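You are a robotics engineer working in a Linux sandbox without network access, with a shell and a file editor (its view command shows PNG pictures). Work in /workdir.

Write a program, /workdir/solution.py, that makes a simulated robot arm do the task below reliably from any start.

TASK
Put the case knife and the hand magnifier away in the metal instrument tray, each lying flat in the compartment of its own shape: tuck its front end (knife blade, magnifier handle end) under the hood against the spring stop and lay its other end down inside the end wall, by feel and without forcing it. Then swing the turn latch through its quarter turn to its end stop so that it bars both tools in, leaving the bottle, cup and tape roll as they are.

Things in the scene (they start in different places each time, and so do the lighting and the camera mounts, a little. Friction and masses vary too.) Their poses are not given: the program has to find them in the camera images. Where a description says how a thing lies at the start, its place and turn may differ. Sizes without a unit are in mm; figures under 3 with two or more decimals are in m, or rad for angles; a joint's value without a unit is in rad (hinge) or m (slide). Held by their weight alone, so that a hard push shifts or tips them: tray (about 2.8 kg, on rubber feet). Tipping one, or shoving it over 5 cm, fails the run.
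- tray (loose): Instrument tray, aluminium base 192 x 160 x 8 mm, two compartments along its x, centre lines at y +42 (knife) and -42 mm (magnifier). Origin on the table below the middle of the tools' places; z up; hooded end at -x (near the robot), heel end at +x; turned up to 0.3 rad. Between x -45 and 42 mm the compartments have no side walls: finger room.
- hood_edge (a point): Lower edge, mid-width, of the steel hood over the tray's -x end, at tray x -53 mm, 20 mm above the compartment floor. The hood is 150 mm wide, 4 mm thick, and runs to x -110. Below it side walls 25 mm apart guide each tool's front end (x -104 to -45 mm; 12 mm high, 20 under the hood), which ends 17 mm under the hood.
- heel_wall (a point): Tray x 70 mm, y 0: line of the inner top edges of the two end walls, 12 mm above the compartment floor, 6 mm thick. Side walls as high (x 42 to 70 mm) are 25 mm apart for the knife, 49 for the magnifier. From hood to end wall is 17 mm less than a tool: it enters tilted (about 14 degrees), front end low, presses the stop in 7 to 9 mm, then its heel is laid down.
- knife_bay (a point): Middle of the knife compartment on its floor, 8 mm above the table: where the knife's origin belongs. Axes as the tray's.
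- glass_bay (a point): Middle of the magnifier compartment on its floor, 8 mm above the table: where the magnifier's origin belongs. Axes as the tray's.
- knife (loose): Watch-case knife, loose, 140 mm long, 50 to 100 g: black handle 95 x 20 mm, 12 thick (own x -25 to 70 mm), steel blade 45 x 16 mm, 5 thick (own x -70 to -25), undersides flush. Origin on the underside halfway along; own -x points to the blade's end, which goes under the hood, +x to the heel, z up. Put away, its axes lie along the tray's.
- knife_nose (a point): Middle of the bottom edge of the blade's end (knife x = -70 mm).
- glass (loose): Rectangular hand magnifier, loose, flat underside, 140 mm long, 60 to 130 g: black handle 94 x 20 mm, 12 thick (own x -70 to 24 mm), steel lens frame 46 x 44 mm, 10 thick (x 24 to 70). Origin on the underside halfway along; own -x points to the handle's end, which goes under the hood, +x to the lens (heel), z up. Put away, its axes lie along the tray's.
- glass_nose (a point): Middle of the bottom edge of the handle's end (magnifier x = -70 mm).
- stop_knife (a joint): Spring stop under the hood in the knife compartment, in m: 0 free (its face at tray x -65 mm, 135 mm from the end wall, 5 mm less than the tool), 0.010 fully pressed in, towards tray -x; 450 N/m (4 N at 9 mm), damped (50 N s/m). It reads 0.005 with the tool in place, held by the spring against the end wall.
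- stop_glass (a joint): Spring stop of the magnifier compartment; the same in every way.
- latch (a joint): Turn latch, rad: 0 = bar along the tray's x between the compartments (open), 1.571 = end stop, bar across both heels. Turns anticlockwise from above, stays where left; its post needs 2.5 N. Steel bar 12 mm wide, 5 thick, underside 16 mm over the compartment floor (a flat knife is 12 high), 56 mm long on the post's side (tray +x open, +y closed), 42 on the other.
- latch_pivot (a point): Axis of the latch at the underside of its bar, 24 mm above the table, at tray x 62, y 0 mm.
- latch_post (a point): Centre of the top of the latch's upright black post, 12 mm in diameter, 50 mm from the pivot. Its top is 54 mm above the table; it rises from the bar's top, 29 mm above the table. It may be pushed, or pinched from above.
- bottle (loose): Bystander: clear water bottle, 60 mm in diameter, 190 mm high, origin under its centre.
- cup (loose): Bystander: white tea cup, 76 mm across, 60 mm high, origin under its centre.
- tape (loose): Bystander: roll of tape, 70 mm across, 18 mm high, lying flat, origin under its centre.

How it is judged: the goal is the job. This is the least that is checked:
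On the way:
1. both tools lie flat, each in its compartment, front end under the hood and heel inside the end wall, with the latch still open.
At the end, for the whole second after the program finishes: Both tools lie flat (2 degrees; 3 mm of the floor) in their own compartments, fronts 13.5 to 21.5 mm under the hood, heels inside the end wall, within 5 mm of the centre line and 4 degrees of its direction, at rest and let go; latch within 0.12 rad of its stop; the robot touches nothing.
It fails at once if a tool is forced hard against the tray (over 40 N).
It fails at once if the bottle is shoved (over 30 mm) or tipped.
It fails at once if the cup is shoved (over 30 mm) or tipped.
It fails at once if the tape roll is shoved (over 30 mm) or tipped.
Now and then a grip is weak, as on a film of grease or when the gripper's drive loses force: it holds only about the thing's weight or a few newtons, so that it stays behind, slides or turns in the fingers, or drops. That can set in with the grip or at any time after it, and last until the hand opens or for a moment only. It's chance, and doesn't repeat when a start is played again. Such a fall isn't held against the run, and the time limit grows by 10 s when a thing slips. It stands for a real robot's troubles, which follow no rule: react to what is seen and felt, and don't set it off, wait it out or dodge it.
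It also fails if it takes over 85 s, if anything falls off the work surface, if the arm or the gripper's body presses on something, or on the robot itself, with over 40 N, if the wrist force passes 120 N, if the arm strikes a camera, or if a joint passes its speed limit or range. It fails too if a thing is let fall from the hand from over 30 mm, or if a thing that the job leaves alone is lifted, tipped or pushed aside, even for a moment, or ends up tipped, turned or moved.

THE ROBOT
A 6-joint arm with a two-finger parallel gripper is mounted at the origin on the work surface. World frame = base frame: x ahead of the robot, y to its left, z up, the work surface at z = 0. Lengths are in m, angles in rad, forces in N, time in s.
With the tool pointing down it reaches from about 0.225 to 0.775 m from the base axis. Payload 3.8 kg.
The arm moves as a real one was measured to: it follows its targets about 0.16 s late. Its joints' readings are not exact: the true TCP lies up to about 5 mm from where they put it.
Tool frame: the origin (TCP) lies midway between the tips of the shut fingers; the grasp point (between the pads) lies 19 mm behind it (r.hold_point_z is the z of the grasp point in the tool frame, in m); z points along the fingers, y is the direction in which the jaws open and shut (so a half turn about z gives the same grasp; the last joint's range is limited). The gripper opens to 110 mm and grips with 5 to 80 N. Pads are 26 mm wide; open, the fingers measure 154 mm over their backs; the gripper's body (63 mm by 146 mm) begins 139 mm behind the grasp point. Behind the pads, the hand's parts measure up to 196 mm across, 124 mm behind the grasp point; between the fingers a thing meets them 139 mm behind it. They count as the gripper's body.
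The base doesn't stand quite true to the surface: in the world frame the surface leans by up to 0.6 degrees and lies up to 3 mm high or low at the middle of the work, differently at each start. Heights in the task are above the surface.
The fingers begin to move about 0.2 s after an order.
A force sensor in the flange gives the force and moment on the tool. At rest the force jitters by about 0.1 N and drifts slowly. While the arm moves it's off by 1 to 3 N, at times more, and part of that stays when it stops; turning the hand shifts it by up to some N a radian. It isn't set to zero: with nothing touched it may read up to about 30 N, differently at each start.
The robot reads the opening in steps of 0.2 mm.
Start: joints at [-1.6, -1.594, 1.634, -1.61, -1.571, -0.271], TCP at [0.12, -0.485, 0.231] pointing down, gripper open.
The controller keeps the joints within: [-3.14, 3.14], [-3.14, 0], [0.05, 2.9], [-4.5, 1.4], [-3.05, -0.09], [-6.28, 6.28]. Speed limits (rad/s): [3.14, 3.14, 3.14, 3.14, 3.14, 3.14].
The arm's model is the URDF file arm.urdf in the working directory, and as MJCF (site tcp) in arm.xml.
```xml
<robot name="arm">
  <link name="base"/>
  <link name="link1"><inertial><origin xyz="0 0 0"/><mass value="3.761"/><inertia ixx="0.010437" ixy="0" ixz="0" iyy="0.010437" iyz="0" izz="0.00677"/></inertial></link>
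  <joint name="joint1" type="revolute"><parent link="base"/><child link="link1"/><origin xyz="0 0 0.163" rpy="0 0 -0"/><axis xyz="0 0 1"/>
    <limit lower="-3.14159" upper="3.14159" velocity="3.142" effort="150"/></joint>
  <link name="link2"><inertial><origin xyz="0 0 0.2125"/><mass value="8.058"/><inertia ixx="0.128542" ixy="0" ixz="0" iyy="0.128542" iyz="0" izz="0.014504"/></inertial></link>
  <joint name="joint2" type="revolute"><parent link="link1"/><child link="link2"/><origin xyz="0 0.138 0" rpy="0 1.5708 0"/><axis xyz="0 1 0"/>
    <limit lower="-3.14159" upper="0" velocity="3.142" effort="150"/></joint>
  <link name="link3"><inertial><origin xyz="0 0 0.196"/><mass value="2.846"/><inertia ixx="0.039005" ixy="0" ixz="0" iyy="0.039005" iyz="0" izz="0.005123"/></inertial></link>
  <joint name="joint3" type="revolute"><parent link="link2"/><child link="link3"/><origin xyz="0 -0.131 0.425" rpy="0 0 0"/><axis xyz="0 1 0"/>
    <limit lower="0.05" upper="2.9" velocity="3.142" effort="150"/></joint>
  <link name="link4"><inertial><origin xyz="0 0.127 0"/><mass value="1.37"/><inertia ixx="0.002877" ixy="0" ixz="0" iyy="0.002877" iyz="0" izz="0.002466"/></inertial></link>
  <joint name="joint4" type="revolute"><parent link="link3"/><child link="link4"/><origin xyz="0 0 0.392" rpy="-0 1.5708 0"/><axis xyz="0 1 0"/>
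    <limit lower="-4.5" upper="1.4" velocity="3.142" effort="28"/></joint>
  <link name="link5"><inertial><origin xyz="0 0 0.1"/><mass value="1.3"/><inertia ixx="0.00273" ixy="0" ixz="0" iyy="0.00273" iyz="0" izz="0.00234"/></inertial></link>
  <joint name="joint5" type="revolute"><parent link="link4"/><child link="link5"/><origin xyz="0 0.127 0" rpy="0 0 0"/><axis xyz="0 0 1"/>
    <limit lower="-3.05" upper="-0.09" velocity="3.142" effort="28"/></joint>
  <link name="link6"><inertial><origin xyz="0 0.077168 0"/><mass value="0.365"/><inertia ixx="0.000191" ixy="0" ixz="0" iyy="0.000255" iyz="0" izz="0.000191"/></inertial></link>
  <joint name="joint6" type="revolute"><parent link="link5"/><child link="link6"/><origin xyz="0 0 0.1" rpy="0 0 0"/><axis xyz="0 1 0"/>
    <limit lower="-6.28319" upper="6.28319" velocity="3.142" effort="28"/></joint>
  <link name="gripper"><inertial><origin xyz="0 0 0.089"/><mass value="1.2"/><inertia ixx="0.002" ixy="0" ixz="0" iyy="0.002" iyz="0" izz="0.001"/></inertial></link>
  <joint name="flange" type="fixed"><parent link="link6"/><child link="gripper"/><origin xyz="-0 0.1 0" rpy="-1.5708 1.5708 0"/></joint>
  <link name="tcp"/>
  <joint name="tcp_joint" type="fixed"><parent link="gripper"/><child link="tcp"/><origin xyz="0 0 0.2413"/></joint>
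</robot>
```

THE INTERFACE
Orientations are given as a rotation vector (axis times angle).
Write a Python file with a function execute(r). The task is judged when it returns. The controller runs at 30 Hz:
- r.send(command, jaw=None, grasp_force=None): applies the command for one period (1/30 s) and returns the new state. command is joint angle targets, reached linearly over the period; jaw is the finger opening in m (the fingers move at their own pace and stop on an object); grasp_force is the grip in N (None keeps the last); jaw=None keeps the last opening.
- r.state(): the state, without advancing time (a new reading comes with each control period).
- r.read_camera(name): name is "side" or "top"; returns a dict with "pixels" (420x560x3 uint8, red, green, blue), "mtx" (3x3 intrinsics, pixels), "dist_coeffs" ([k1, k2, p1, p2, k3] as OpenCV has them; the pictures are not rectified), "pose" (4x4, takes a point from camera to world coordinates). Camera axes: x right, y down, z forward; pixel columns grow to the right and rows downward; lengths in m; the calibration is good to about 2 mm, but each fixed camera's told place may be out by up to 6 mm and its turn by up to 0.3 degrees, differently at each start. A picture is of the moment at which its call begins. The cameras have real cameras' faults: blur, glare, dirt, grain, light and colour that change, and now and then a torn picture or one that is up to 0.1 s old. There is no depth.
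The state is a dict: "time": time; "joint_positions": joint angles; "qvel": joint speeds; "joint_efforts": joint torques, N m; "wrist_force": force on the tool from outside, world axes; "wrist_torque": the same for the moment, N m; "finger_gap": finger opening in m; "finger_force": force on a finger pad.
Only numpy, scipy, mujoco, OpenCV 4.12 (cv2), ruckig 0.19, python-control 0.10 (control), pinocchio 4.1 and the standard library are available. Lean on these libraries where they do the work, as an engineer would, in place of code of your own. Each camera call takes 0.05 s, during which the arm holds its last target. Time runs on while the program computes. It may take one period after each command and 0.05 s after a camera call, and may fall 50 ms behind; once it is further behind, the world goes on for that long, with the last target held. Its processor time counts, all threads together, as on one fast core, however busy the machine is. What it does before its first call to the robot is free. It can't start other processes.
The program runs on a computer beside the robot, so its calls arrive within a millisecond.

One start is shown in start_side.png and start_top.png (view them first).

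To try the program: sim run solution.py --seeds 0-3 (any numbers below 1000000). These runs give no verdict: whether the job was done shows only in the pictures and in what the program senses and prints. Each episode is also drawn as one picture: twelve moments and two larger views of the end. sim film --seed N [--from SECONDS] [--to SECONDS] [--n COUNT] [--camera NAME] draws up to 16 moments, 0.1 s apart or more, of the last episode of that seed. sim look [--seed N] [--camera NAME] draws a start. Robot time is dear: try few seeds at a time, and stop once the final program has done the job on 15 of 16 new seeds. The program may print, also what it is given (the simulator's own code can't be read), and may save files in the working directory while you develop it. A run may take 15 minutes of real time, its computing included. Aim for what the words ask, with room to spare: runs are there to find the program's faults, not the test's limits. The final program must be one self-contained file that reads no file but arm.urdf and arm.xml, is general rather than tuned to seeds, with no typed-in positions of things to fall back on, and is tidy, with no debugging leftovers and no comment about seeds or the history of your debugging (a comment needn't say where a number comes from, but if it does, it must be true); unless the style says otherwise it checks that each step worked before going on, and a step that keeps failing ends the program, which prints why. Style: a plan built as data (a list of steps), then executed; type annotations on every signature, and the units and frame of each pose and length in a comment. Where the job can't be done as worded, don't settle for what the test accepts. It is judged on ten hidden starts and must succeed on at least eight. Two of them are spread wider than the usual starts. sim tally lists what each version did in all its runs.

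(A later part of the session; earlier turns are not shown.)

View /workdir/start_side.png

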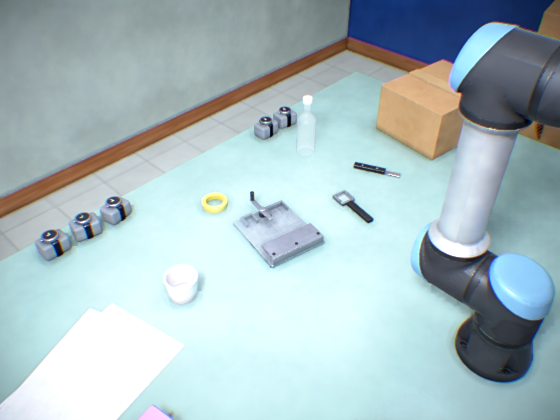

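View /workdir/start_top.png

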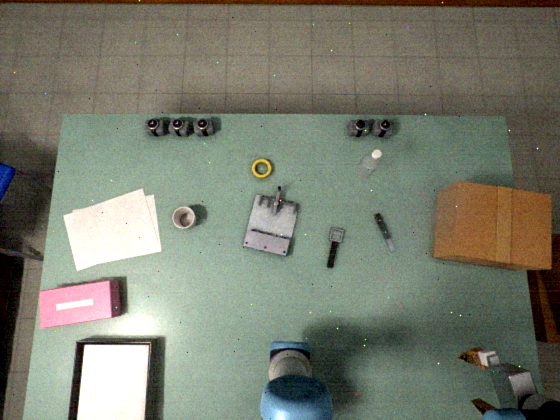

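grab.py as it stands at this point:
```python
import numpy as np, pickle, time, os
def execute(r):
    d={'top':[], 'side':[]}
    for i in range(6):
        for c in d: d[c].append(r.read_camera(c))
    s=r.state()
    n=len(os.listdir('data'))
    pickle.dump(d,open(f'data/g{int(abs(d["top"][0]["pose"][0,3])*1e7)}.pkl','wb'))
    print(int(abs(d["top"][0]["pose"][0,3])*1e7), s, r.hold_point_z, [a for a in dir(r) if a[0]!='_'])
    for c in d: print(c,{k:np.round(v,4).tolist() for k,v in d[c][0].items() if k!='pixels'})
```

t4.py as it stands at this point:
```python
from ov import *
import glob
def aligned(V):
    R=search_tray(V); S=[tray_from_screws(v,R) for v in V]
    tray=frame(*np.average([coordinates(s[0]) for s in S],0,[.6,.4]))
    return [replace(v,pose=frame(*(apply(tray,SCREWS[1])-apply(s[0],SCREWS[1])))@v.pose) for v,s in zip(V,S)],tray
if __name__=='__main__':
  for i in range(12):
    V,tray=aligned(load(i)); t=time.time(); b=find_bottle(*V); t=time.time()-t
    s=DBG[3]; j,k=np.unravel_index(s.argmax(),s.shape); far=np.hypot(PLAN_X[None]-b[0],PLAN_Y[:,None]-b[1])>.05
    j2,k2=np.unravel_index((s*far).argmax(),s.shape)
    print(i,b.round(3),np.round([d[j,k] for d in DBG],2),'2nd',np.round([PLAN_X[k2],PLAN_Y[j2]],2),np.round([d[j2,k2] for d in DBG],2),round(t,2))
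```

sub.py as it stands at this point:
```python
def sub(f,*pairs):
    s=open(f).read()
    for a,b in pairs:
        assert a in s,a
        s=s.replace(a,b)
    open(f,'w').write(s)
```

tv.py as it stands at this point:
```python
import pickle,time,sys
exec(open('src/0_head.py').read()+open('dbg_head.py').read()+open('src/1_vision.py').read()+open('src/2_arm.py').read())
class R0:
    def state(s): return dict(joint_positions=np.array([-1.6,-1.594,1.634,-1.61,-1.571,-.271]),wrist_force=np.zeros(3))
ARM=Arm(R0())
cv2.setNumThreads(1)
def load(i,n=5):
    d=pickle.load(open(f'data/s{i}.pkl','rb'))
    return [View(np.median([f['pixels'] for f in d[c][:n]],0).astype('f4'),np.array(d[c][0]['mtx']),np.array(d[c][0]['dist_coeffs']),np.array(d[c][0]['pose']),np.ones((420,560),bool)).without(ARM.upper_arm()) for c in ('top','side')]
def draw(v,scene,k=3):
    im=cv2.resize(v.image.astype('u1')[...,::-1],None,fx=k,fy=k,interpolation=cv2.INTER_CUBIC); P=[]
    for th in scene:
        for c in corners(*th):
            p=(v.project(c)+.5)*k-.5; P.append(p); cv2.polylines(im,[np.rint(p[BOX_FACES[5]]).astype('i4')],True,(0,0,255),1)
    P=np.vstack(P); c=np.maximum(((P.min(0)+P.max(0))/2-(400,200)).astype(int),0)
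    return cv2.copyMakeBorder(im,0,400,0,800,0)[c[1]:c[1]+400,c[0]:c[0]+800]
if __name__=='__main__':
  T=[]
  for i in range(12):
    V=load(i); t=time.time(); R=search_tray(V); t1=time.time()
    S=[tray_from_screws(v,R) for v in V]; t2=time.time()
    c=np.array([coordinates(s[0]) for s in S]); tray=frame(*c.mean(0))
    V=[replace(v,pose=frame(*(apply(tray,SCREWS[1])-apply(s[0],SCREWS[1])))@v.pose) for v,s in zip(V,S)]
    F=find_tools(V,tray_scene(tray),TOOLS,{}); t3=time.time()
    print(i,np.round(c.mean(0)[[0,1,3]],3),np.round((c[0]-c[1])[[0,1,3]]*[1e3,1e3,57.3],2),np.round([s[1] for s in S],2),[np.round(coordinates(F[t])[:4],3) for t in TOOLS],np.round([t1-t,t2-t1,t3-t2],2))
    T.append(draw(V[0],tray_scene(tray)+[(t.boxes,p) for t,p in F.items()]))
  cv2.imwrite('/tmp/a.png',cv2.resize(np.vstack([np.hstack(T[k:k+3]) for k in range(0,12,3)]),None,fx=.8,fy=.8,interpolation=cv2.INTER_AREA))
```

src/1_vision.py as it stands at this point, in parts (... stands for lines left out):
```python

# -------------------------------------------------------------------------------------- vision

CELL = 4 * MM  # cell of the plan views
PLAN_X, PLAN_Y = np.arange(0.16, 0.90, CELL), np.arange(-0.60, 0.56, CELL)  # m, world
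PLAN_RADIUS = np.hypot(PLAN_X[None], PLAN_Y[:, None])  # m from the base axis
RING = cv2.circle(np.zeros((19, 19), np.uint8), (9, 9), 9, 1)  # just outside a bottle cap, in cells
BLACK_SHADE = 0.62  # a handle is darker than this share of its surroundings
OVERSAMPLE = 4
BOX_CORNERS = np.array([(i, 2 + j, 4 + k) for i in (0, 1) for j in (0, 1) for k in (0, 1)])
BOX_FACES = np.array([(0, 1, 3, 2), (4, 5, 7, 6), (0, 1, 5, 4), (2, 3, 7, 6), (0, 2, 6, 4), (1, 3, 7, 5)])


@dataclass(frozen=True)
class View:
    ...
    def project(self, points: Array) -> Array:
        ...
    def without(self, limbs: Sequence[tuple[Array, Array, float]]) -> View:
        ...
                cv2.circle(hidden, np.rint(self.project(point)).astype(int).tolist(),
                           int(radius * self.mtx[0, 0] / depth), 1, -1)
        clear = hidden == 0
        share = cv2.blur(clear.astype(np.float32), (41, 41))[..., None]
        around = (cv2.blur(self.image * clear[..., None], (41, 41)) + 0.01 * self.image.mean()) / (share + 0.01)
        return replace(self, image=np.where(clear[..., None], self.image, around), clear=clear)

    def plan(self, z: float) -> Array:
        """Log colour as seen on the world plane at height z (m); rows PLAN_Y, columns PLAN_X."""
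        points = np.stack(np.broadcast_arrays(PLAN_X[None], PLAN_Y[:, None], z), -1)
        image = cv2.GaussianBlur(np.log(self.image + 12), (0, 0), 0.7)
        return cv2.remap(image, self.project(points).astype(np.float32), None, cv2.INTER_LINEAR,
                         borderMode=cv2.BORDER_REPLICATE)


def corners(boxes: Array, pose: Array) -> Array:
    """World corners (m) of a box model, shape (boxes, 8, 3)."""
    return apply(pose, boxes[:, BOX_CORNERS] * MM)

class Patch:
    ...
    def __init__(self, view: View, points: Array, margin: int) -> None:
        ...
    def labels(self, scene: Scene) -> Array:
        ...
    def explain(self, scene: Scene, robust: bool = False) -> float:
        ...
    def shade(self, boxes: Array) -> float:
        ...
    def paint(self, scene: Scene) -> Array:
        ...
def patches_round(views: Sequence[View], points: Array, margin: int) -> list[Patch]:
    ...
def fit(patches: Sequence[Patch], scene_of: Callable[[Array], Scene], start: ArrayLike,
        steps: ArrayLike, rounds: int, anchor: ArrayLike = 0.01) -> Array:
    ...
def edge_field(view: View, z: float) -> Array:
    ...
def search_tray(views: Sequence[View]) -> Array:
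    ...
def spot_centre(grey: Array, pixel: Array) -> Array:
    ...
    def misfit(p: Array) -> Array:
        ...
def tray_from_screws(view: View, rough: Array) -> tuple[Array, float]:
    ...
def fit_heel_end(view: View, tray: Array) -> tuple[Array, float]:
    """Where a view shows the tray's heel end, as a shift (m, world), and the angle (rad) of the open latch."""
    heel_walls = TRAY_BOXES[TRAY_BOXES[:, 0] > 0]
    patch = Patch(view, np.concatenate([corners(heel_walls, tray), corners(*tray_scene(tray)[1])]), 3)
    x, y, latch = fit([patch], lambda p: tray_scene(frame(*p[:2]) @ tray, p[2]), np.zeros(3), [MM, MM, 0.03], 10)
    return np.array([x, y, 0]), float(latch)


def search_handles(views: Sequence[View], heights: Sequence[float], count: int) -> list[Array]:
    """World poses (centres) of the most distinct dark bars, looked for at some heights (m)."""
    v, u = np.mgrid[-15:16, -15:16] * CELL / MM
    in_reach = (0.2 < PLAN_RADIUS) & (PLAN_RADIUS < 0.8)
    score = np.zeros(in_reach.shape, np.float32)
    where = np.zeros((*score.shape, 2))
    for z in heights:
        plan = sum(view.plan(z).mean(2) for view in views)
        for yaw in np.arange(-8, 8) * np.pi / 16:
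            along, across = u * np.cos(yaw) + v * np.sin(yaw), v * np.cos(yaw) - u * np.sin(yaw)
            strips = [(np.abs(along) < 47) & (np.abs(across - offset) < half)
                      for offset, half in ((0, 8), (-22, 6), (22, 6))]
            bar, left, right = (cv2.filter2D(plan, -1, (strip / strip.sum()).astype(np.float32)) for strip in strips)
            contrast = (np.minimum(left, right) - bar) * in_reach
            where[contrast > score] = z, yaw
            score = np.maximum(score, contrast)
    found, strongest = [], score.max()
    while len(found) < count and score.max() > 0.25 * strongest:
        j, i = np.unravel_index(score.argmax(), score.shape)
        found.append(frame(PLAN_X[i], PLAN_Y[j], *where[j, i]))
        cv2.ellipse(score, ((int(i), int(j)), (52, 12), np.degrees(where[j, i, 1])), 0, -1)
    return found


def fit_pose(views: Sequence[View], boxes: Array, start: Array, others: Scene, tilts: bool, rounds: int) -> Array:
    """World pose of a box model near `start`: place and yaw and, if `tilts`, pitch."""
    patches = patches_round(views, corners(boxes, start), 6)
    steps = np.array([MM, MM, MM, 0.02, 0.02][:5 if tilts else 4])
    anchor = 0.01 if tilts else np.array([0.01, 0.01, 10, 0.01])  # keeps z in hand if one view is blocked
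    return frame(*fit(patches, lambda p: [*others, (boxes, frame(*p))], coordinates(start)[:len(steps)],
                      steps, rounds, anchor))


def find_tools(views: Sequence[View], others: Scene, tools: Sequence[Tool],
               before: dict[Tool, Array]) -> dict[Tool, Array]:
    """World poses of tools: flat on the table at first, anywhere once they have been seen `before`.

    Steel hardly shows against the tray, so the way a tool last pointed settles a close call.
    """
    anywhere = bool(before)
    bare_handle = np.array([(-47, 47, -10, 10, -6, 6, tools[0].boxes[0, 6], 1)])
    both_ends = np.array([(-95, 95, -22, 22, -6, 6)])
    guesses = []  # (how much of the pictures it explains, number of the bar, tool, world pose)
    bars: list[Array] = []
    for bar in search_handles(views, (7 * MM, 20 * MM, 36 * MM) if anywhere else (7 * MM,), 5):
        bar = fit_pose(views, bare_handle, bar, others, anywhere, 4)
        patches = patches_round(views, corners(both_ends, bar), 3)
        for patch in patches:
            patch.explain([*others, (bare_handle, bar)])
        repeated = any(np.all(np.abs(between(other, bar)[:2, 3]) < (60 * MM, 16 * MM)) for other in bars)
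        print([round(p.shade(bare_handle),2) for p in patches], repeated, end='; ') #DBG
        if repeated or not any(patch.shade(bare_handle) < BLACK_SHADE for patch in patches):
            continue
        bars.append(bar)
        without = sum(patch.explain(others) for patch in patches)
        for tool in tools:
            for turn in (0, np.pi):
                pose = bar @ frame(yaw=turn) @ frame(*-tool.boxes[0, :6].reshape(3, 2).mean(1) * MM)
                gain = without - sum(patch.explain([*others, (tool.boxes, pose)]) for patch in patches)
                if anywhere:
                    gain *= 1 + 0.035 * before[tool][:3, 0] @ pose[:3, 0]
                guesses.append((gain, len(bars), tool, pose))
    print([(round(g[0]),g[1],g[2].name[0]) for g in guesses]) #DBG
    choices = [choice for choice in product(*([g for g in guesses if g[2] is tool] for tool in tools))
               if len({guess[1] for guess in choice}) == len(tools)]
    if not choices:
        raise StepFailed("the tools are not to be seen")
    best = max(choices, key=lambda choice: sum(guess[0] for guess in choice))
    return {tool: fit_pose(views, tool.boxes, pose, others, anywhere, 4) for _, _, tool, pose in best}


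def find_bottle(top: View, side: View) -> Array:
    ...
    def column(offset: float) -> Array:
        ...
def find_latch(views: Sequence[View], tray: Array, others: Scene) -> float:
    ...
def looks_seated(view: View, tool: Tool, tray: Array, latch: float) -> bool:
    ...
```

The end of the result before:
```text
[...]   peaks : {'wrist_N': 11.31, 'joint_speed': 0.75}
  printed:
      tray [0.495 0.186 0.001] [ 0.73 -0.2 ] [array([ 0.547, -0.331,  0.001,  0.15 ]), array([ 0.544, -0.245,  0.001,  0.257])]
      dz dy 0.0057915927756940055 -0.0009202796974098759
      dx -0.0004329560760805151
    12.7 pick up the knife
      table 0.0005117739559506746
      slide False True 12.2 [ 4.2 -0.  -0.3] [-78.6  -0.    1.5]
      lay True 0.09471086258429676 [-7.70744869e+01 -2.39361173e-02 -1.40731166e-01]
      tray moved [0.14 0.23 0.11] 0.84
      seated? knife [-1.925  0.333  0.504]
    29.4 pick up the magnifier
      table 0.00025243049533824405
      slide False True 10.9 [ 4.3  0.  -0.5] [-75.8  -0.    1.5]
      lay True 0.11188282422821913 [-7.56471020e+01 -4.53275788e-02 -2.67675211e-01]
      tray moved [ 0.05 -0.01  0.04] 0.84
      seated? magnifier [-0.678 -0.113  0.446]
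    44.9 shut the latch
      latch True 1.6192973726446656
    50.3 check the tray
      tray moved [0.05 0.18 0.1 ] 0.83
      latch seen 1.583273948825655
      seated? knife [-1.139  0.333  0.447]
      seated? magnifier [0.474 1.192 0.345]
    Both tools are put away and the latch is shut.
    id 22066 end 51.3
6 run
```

```bash
cd /workdir; grep -A5 'seed 102' out.txt | cut -c1-600; sim run grab.py --seeds 102 | head -4 | cut -c1-60; mv data/g*.pkl data/s12.pkl; python3 - <<'E'
from t4 import *
V=load(12); cv2.imwrite('/tmp/a.png',cv2.resize(np.hstack([v.image[...,::-1] for v in V]).astype('u1'),None,fx=1.7,fy=1.7,interpolation=cv2.INTER_CUBIC))
E
```

View /tmp/a.png

```text
seed 102: stopped at 25.06 s: the arm or the gripper's body pressed on something with over 40 N (25.06 s, 2.33 s of it while the program computed)
  peaks (forces smoothed over 0.04 s; joint_speed as a share of its limit): {'wrist_N': 47.99, 'joint_speed': 0.79}
  printed:
    0.0 find the tray and the tools
    [0.34, 0.7] False; [0.27, 0.99] False; [0.58, 0.44] False; [0.43, 0.47] False; [0.51, 0.48] False; [(43, 1, 'k'), (30, 1, 'k'), (32, 1, 'm'), (26, 1, 'm'), (133, 2, 'k'), (92, 2, 'k'), (84, 2, 'm'), (79, 2, 'm'), (124, 3, 'k'), (97, 3, 'k'), (98, 3, 'm'), (99, 3, 'm'), (90, 4, 'k'), (93, 4, 'k'), (119, 4, 'm'), (87, 4, 'm'), (25, 5, 'k'), (14, 5, 'k'), (7, 5, 'm'), (17, 5, 'm')]
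      tray [ 0.562  0.055 -0.12 ] [0.47 0.4 ] [array([ 1.780e-01,  5.660e-01,  1.000e-03, -1.547e+00]), array([ 0.657, -0.076, -0.001,  0.024])]
--
seed 102 drawn, picture: /workdir/pics/film_42_102.png
seed 103 drawn, picture: /workdir/pics/film_42_103.png
seed 104 drawn, picture: /workdir/pics/film_42_104.png
seed 105 drawn, picture: /workdir/pics/film_42_105.png
6 run
seed 102: ran (1.9 s)
  peaks (forces smoothed over 0.04 s; joint_speed as a share
  printed:
    3702150 {'time': 0.6, 'joint_positions': array([-1.60029
```

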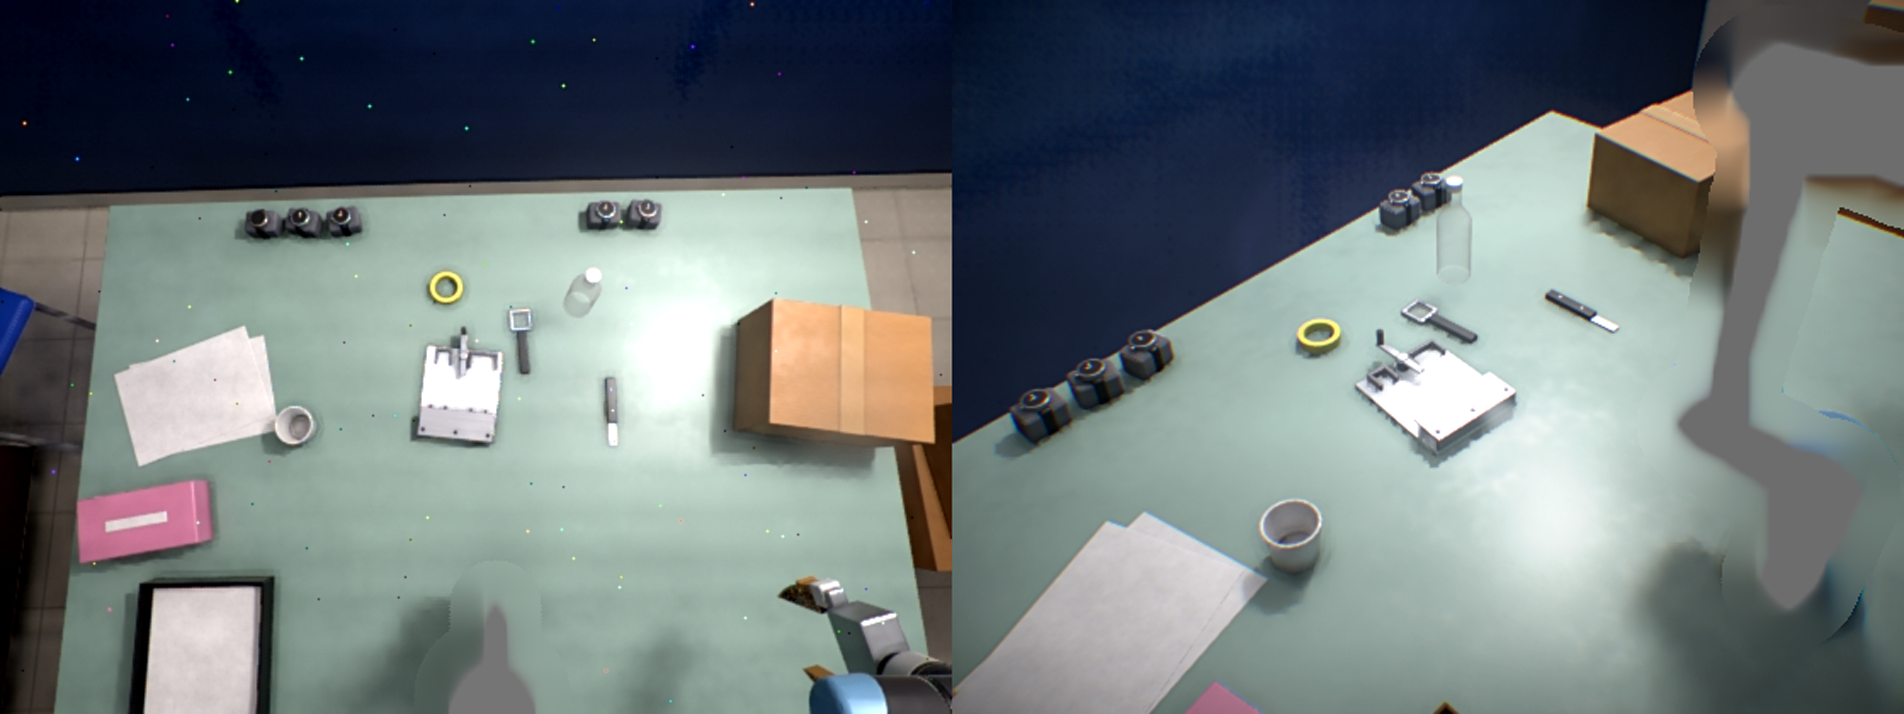

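```bash
cd /workdir; sed -i 's/range(6)/range(5)/' grab.py; sim run grab.py --seeds 200-234 >/dev/null; i=13; for f in data/g*.pkl; do mv $f data/s$i.pkl; i=$((i+1)); done; echo $i; python3 - <<'E'
from sub import sub
s=open('src/1_vision.py').read()
a=s.index('def search_handles'); b=s.index('def fit_pose')
s=s[:a]+'''def search_handles(views: Sequence[View], heights: Sequence[float], count: int) -> list[Array]:
    """World poses (centres) of the dark bars that are most distinct in all views, at some heights (m)."""
    v, u = np.mgrid[-13:14, -13:14] * CELL / MM
    in_reach = (0.25 < PLAN_RADIUS) & (PLAN_RADIUS < 0.8)
    score = np.zeros(in_reach.shape, np.float32)
    where = np.zeros((*score.shape, 2))
    for z in heights:
        plans = np.dstack([view.plan(z).mean(2) for view in views])
        hidden = np.dstack([view.hidden_on_plan(z) for view in views])
        for yaw in np.arange(-8, 8) * np.pi / 16:
            cos, sin = np.cos(yaw), np.sin(yaw)
            strip = ((np.abs(u * cos + v * sin) < 47) & (np.abs(v * cos - u * sin) < 7)).astype(np.float32)
            bar = cv2.filter2D(plans, -1, strip / strip.sum())
            left, right = (cv2.warpAffine(bar, np.array([[1, 0, -sin * cells], [0, 1, cos * cells]]), score.shape[::-1])
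                           for cells in (-23 * MM / CELL, 23 * MM / CELL))
            contrasts = np.where(hidden, 0, np.minimum(left, right) - bar)
            weakest = np.where(hidden, 0.5 * contrasts.max(2, keepdims=True), contrasts).min(2)
            contrast = (weakest + 0.15 * contrasts.sum(2)) * in_reach
            where[contrast > score] = z, yaw
            score = np.maximum(score, contrast)
    found, strongest = [], score.max()
    while len(found) < count and score.max() > 0.25 * strongest:
        j, i = np.unravel_index(score.argmax(), score.shape)
        found.append(frame(PLAN_X[i], PLAN_Y[j], *where[j, i]))
        cv2.ellipse(score, ((int(i), int(j)), (52, 14), np.degrees(where[j, i, 1])), 0, -1)
    return found


'''+s[b:]
open('src/1_vision.py','w').write(s)
sub('src/1_vision.py',('''    def plan(self, z: float) -> Array:
        """Log colour as seen on the world plane at height z (m); rows PLAN_Y, columns PLAN_X."""
        points = np.stack(np.broadcast_arrays(PLAN_X[None], PLAN_Y[:, None], z), -1)
        image = cv2.GaussianBlur(np.log(self.image + 12), (0, 0), 0.7)
        return cv2.remap(image, self.project(points).astype(np.float32), None, cv2.INTER_LINEAR,
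                         borderMode=cv2.BORDER_REPLICATE)
''','''    def sample(self, image: Array, points: Array) -> Array:
        """An image of this view's size, read at a grid of world points (m)."""
        return cv2.remap(image, self.project(points).astype(np.float32), None, cv2.INTER_LINEAR,
                         borderMode=cv2.BORDER_REPLICATE)

    def plan(self, z: float) -> Array:
        """Log colour as seen on the world plane at height z (m); rows PLAN_Y, columns PLAN_X."""
        return self.sample(cv2.GaussianBlur(np.log(self.image + 12), (0, 0), 0.7), PLAN_POINTS + [0, 0, z])

    def hidden_on_plan(self, z: float) -> Array:
        """The cells of the plane at height z (m) that the arm hides."""
        return self.sample(self.clear.astype(np.uint8), PLAN_POINTS + [0, 0, z]) == 0
'''),
("PLAN_RADIUS =","PLAN_POINTS = np.stack(np.broadcast_arrays(PLAN_X[None], PLAN_Y[:, None], 0.0), -1)\nPLAN_RADIUS ="),
("        without = sum(patch.explain(others) for patch in patches)\n","        without = np.array([patch.explain(others) for patch in patches]) + 10\n"),
("gain = without - sum(patch.explain([*others, (tool.boxes, pose)]) for patch in patches)","left = np.array([patch.explain([*others, (tool.boxes, pose)]) for patch in patches]) + 10\n                gain = np.mean(1 - left / without)"),
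("(how much of the pictures it explains,","(share of the pictures' contrast that it explains,"),
("round(g[0])","round(100*g[0])"),
("not any(patch.shade(bare_handle) < BLACK_SHADE for patch in patches)","min((patch.shade(bare_handle) for patch in patches), default=1) > BLACK_SHADE"),
("BLACK_SHADE = 0.62","BLACK_SHADE = 0.68"),
("    return {tool: fit_pose","    GAINS[:] = guesses, best #DBG\n    return {tool: fit_pose"))
E
echo "GAINS=[]" >> dbg_head.py
cat > t6.py <<'E'
from t4 import *
import io,contextlib,multiprocessing as mp
def one(i):
    V=load(i); R=search_tray(V); S=[tray_from_screws(v,R) for v in V]; V,tray=aligned(V); t=time.time()
    hs,la=fit_heel_end(V[1],tray); V[1]=replace(V[1],pose=frame(*-hs)@V[1].pose)
    with contextlib.redirect_stdout(io.StringIO()): F=find_tools(V,tray_scene(tray),TOOLS,{})
    g,best=GAINS; bars=[b[1] for b in best]; t=time.time()-t
    m=[(round(100*b[0]),round(100*(b[0]-max(x[0] for x in g if x[1]==b[1] and x[2] is b[2] and x is not b)))) for b in best]
    swap=sum(b[0] for b in best)-sum(max(x[0] for x in g if x[1]==b[1] and x[2] is not b[2]) for b in best)
    b=find_bottle(*V); s=DBG[-1]; far=np.hypot(PLAN_X[None]-b[0],PLAN_Y[:,None]-b[1])>.05; j,k=np.unravel_index(s.argmax(),s.shape); j2,k2=np.unravel_index((s*far).argmax(),s.shape)
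    txt=f"{i} scr {np.round([x[1] for x in S],2)} dyaw {np.degrees(coordinates(S[0][0])[3]-coordinates(S[1][0])[3]):.1f} hs {np.round(hs[:2]*1e3)} {la:.2f} | {m} swap {swap*100:.0f} other {max([100*x[0] for x in g if x[1] not in bars]+[0]):.0f} t {t:.1f}| bottle {b.round(2)} {np.round([d[j,k] for d in DBG],2)} 2nd {PLAN_X[k2]:.2f} {PLAN_Y[j2]:.2f} {(s*far).max():.2f}"
    v=V[0]; im=cv2.resize(v.image[110:330,150:470,::-1].astype('u1'),None,fx=1,fy=1)
    P=lambda p:np.rint(v.project(np.array(p))-(150,110)).astype(int).tolist()
    for t,c in zip(TOOLS,((0,0,255),(255,0,0))): cv2.arrowedLine(im,P(apply(F[t],[.07,0,0])),P(apply(F[t],[-.09,0,0])),c,1)
    cv2.circle(im,P([*b,.185]),8,(0,0,255)); [cv2.circle(im,P(p),3,(0,0,255)) for p in apply(tray,SCREWS)]; cv2.putText(im,str(i),(3,210),0,.5,(0,0,255))
    return txt,im
N=48
with mp.Pool(4) as p: R=p.map(one,range(N))
print('\n'.join(r[0] for r in R)); T=[r[1] for r in R]
cv2.imwrite('/tmp/a.png',np.vstack([np.hstack(T[i:i+6]) for i in range(0,N,6)]))
E
OMP_NUM_THREADS=1 python3 t6.py
```

View /tmp/a.png

```text
48
0 scr [0.76 0.9 ] dyaw -0.2 hs [-0.  2.] 0.04 | [(74, 9), (79, 14)] swap 18 other 0 t 1.1| bottle [ 0.74 -0.2 ] [0.31 0.4  0.4  1.51] 2nd 0.16 -0.57 0.40
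1 scr [0.73 0.82] dyaw 0.0 hs [-1.  2.] 0.10 | [(79, 6), (80, 15)] swap 19 other 8 t 1.7| bottle [ 0.71 -0.19] [0.2  0.36 0.38 1.3 ] 2nd 0.16 -0.55 0.46
2 scr [0.88 0.9 ] dyaw 0.4 hs [3. 0.] 0.13 | [(76, 5), (78, 17)] swap 17 other 29 t 1.9| bottle [ 0.76 -0.21] [0.4  0.4  0.34 1.47] 2nd 0.35 -0.59 0.40
3 scr [0.77 0.97] dyaw 0.1 hs [ 4. -0.] 0.06 | [(78, 4), (76, 12)] swap 12 other 31 t 1.5| bottle [ 0.7  -0.16] [0.4  0.33 0.28 1.3 ] 2nd 0.76 -0.16 0.44
4 scr [0.85 1.09] dyaw -0.5 hs [-0.  2.] 0.08 | [(76, 10), (76, 12)] swap 19 other 7 t 1.1| bottle [ 0.71 -0.17] [0.34 0.34 0.26 1.2 ] 2nd 0.58 0.32 0.46
5 scr [0.71 0.87] dyaw 0.4 hs [1. 1.] 0.10 | [(75, 14), (73, 19)] swap 28 other 0 t 1.1| bottle [ 0.74 -0.18] [0.34 0.4  0.38 1.49] 2nd 0.57 0.37 0.40
6 scr [0.88 0.98] dyaw 0.8 hs [2. 1.] 0.05 | [(78, 9), (74, 5)] swap 12 other 0 t 1.3| bottle [ 0.71 -0.2 ] [0.33 0.34 0.4  1.4 ] 2nd 0.47 0.41 0.40
7 scr [0.86 0.94] dyaw 0.2 hs [2. 1.] 0.05 | [(77, 9), (78, 15)] swap 19 other 26 t 1.8| bottle [ 0.74 -0.19] [0.31 0.32 0.17 0.97] 2nd 0.18 -0.56 0.43
8 scr [0.89 0.95] dyaw -0.0 hs [1. 1.] 0.01 | [(76, 7), (72, 11)] swap 14 other 21 t 1.7| bottle [ 0.73 -0.2 ] [0.35 0.35 0.24 1.18] 2nd 0.25 -0.32 0.40
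9 scr [0.75 0.93] dyaw -0.6 hs [-2.  3.] 0.10 | [(76, 7), (55, 8)] swap 15 other 8 t 2.0| bottle [ 0.71 -0.12] [0.01 0.34 0.32 0.99] 2nd 0.57 0.28 0.43
10 scr [0.74 0.75] dyaw -0.4 hs [-0.  3.] 0.03 | [(80, 9), (78, 17)] swap 24 other 7 t 2.0| bottle [ 0.76 -0.17] [0.29 0.4  0.4  1.49] 2nd 0.20 -0.23 0.41
11 scr [0.68 0.91] dyaw -0.2 hs [ 2. -0.] 0.08 | [(66, 3), (69, 6)] swap 4 other 16 t 1.3| bottle [ 0.68 -0.28] [0.   0.27 0.25 0.78] 2nd 0.41 0.28 0.40
12 scr [0.77 0.55] dyaw 0.2 hs [ 2. -0.] 0.07 | [(59, 13), (63, 17)] swap 26 other 22 t 2.2| bottle [0.47 0.16] [0.  0.  0.4 0.4] 2nd 0.46 0.39 0.40
13 scr [0.88 0.99] dyaw -0.2 hs [ 1. -2.] 0.05 | [(63, 14), (63, 18)] swap 23 other 15 t 1.2| bottle [ 0.74 -0.22] [0.29 0.23 0.   0.53] 2nd 0.44 -0.32 0.49
14 scr [0.83 0.97] dyaw 0.0 hs [ 3. -1.] 0.12 | [(74, 6), (81, 12)] swap 18 other 31 t 1.1| bottle [ 0.74 -0.2 ] [0.4  0.39 0.31 1.41] 2nd 0.55 0.39 0.40
15 scr [0.85 1.08] dyaw 0.7 hs [-0.  1.] 0.10 | [(76, 4), (67, 12)] swap 11 other 42 t 1.9| bottle [ 0.73 -0.25] [0.4  0.37 0.22 1.21] 2nd 0.18 -0.57 0.47
16 scr [0.87 0.86] dyaw -0.7 hs [1. 2.] 0.05 | [(81, 10), (73, 15)] swap 23 other 26 t 1.7| bottle [ 0.75 -0.22] [0.4  0.4  0.37 1.53] 2nd 0.34 -0.54 0.40
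17 scr [0.78 0.97] dyaw 0.4 hs [ 2. -2.] 0.09 | [(76, 5), (82, 10)] swap 13 other 13 t 1.7| bottle [ 0.73 -0.14] [0.28 0.4  0.3  1.29] 2nd 0.26 -0.34 0.40
18 scr [0.82 0.93] dyaw 0.2 hs [ 2. -0.] 0.03 | [(78, 9), (78, 11)] swap 16 other 31 t 1.5| bottle [ 0.7  -0.28] [0.3  0.4  0.16 1.01] 2nd 0.52 0.12 0.43
19 scr [0.94 1.01] dyaw 0.2 hs [ 1. -1.] 0.10 | [(64, 18), (54, 17)] swap 27 other 23 t 1.7| bottle [ 0.74 -0.13] [0.4  0.4  0.04 0.88] 2nd 0.36 0.20 0.53
20 scr [0.93 1.09] dyaw 0.0 hs [1. 1.] 0.10 | [(77, 5), (78, 11)] swap 16 other 19 t 1.6| bottle [ 0.7  -0.13] [0.25 0.27 0.22 0.95] 2nd 0.38 0.30 0.58
21 scr [0.76 0.85] dyaw -0.3 hs [1. 2.] 0.02 | [(77, 5), (74, 13)] swap 16 other 47 t 1.3| bottle [ 0.75 -0.18] [0.23 0.4  0.26 1.14] 2nd 0.30 -0.46 0.40
22 scr [0.77 0.94] dyaw 0.1 hs [ 1. -0.] 0.07 | [(77, 11), (72, 14)] swap 22 other 28 t 1.1| bottle [ 0.67 -0.19] [0.31 0.4  0.19 1.09] 2nd 0.36 -0.60 0.40
23 scr [0.66 0.98] dyaw 0.9 hs [ 3. -1.] -0.01 | [(78, 7), (68, 9)] swap 16 other 9 t 1.1| bottle [ 0.76 -0.24] [0.1 0.4 0.4 1.3] 2nd 0.62 0.29 0.41
24 scr [0.83 1.  ] dyaw 0.0 hs [0. 1.] 0.08 | [(84, 9), (71, 12)] swap 18 other 31 t 1.2| bottle [ 0.74 -0.18] [0.4  0.4  0.17 1.13] 2nd 0.18 -0.58 0.44
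25 scr [0.84 0.89] dyaw 0.0 hs [ 4. -0.] 0.02 | [(48, 10), (65, 19)] swap 24 other 18 t 1.2| bottle [ 0.75 -0.18] [0.1  0.28 0.14 0.66] 2nd 0.65 -0.58 0.40
26 scr [0.85 1.06] dyaw 0.7 hs [ 4. -0.] 0.02 | [(83, 6), (78, 18)] swap 21 other 18 t 1.2| bottle [ 0.74 -0.24] [0.39 0.34 0.31 1.35] 2nd 0.51 0.33 0.43
27 scr [0.75 0.7 ] dyaw -0.1 hs [ 2. -0.] 0.07 | [(78, 12), (78, 14)] swap 23 other 28 t 1.1| bottle [ 0.7  -0.22] [0.15 0.33 0.11 0.7 ] 2nd 0.57 0.31 0.40
28 scr [0.63 1.  ] dyaw 0.1 hs [1. 2.] 0.02 | [(77, 4), (70, 13)] swap 11 other 20 t 1.1| bottle [ 0.72 -0.22] [0.18 0.19 0.4  0.95] 2nd 0.36 -0.60 0.40
29 scr [0.81 0.81] dyaw 0.8 hs [1. 0.] 0.05 | [(75, 4), (62, 13)] swap 14 other 19 t 1.1| bottle [ 0.73 -0.18] [0.27 0.4  0.4  1.47] 2nd 0.42 0.22 0.41
30 scr [0.85 0.88] dyaw -0.1 hs [ 2. -1.] 0.02 | [(75, 10), (82, 16)] swap 26 other 27 t 1.4| bottle [ 0.75 -0.25] [0.3  0.35 0.37 1.37] 2nd 0.32 -0.48 0.41
31 scr [0.86 0.87] dyaw 0.3 hs [ 3. -0.] 0.13 | [(76, 4), (72, 15)] swap 16 other 18 t 1.1| bottle [ 0.71 -0.17] [0.3  0.24 0.05 0.64] 2nd 0.17 -0.57 0.49
32 scr [0.85 0.95] dyaw 0.2 hs [ 2. -0.] 0.01 | [(75, 5), (64, 14)] swap 15 other 29 t 1.1| bottle [ 0.74 -0.22] [0.27 0.4  0.12 0.91] 2nd 0.18 -0.58 0.54
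33 scr [0.84 0.71] dyaw 0.1 hs [1. 1.] 0.07 | [(60, 9), (64, 22)] swap 26 other 32 t 1.1| bottle [ 0.71 -0.18] [0.21 0.28 0.   0.49] 2nd 0.56 -0.54 0.47
34 scr [0.86 0.85] dyaw 0.2 hs [1. 2.] 0.08 | [(71, 10), (68, 12)] swap 17 other 6 t 1.1| bottle [ 0.71 -0.21] [0.38 0.32 0.28 1.25] 2nd 0.79 -0.30 0.41
35 scr [0.79 0.91] dyaw 0.3 hs [2. 1.] 0.01 | [(81, 4), (78, 14)] swap 15 other 18 t 1.1| bottle [ 0.74 -0.17] [0.22 0.4  0.4  1.42] 2nd 0.16 -0.56 0.48
36 scr [0.77 0.78] dyaw -0.1 hs [0. 1.] 0.03 | [(74, 6), (70, 12)] swap 16 other 31 t 1.1| bottle [ 0.74 -0.16] [0.4  0.4  0.28 1.36] 2nd 0.30 -0.41 0.40
37 scr [0.86 1.  ] dyaw 0.4 hs [ 3. -1.] 0.06 | [(77, 6), (61, 5)] swap 3 other 0 t 0.9| bottle [ 0.74 -0.22] [0.25 0.4  0.4  1.45] 2nd 0.28 -0.36 0.40
38 scr [0.86 0.86] dyaw 0.2 hs [2. 1.] 0.02 | [(76, 2), (70, 10)] swap 9 other 46 t 1.1| bottle [ 0.75 -0.24] [0.17 0.31 0.04 0.57] 2nd 0.17 -0.57 0.41
39 scr [0.86 0.98] dyaw -0.1 hs [ 1. -1.] 0.06 | [(74, 9), (68, 16)] swap 22 other 12 t 1.1| bottle [ 0.74 -0.15] [0.34 0.4  0.08 0.91] 2nd 0.35 -0.60 0.40
40 scr [0.81 0.89] dyaw 0.0 hs [3. 0.] 0.04 | [(69, 17), (52, 18)] swap 33 other 16 t 1.2| bottle [0.37 0.16] [0.   0.01 0.4  0.42] 2nd 0.36 -0.60 0.40
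41 scr [0.91 0.93] dyaw -0.2 hs [3. 1.] 0.15 | [(75, 6), (75, 14)] swap 19 other 57 t 1.1| bottle [ 0.78 -0.22] [0.13 0.36 0.06 0.62] 2nd 0.17 -0.59 0.45
42 scr [0.83 0.97] dyaw 0.2 hs [ 2. -0.] 0.02 | [(75, 3), (74, 13)] swap 12 other 23 t 1.2| bottle [ 0.76 -0.15] [0.22 0.4  0.39 1.41] 2nd 0.16 -0.57 0.44
43 scr [0.89 0.94] dyaw -0.5 hs [ 2. -0.] 0.00 | [(71, 6), (75, 15)] swap 16 other 46 t 1.1| bottle [ 0.76 -0.22] [0.39 0.37 0.18 1.13] 2nd 0.30 -0.49 0.42
44 scr [0.74 0.68] dyaw -0.3 hs [ 3. -2.] 0.14 | [(80, 16), (71, 9)] swap 20 other 33 t 1.4| bottle [ 0.75 -0.2 ] [0.16 0.38 0.25 1.04] 2nd 0.33 -0.52 0.40
45 scr [0.69 0.97] dyaw -0.3 hs [2. 0.] 0.05 | [(80, 7), (79, 14)] swap 20 other 37 t 1.5| bottle [ 0.77 -0.18] [0.01 0.28 0.07 0.44] 2nd 0.28 -0.34 0.40
46 scr [0.84 0.66] dyaw -0.8 hs [ 1. -0.] 0.07 | [(73, 8), (71, 21)] swap 28 other 21 t 1.7| bottle [ 0.16 -0.58] [0.4  0.02 0.31 0.74] 2nd 0.74 -0.23 0.55
47 scr [0.77 0.89] dyaw 0.3 hs [-1.  2.] 0.11 | [(82, 9), (77, 14)] swap 22 other 19 t 1.0| bottle [ 0.71 -0.26] [0.28 0.31 0.15 0.9 ] 2nd 0.29 -0.41 0.40
```

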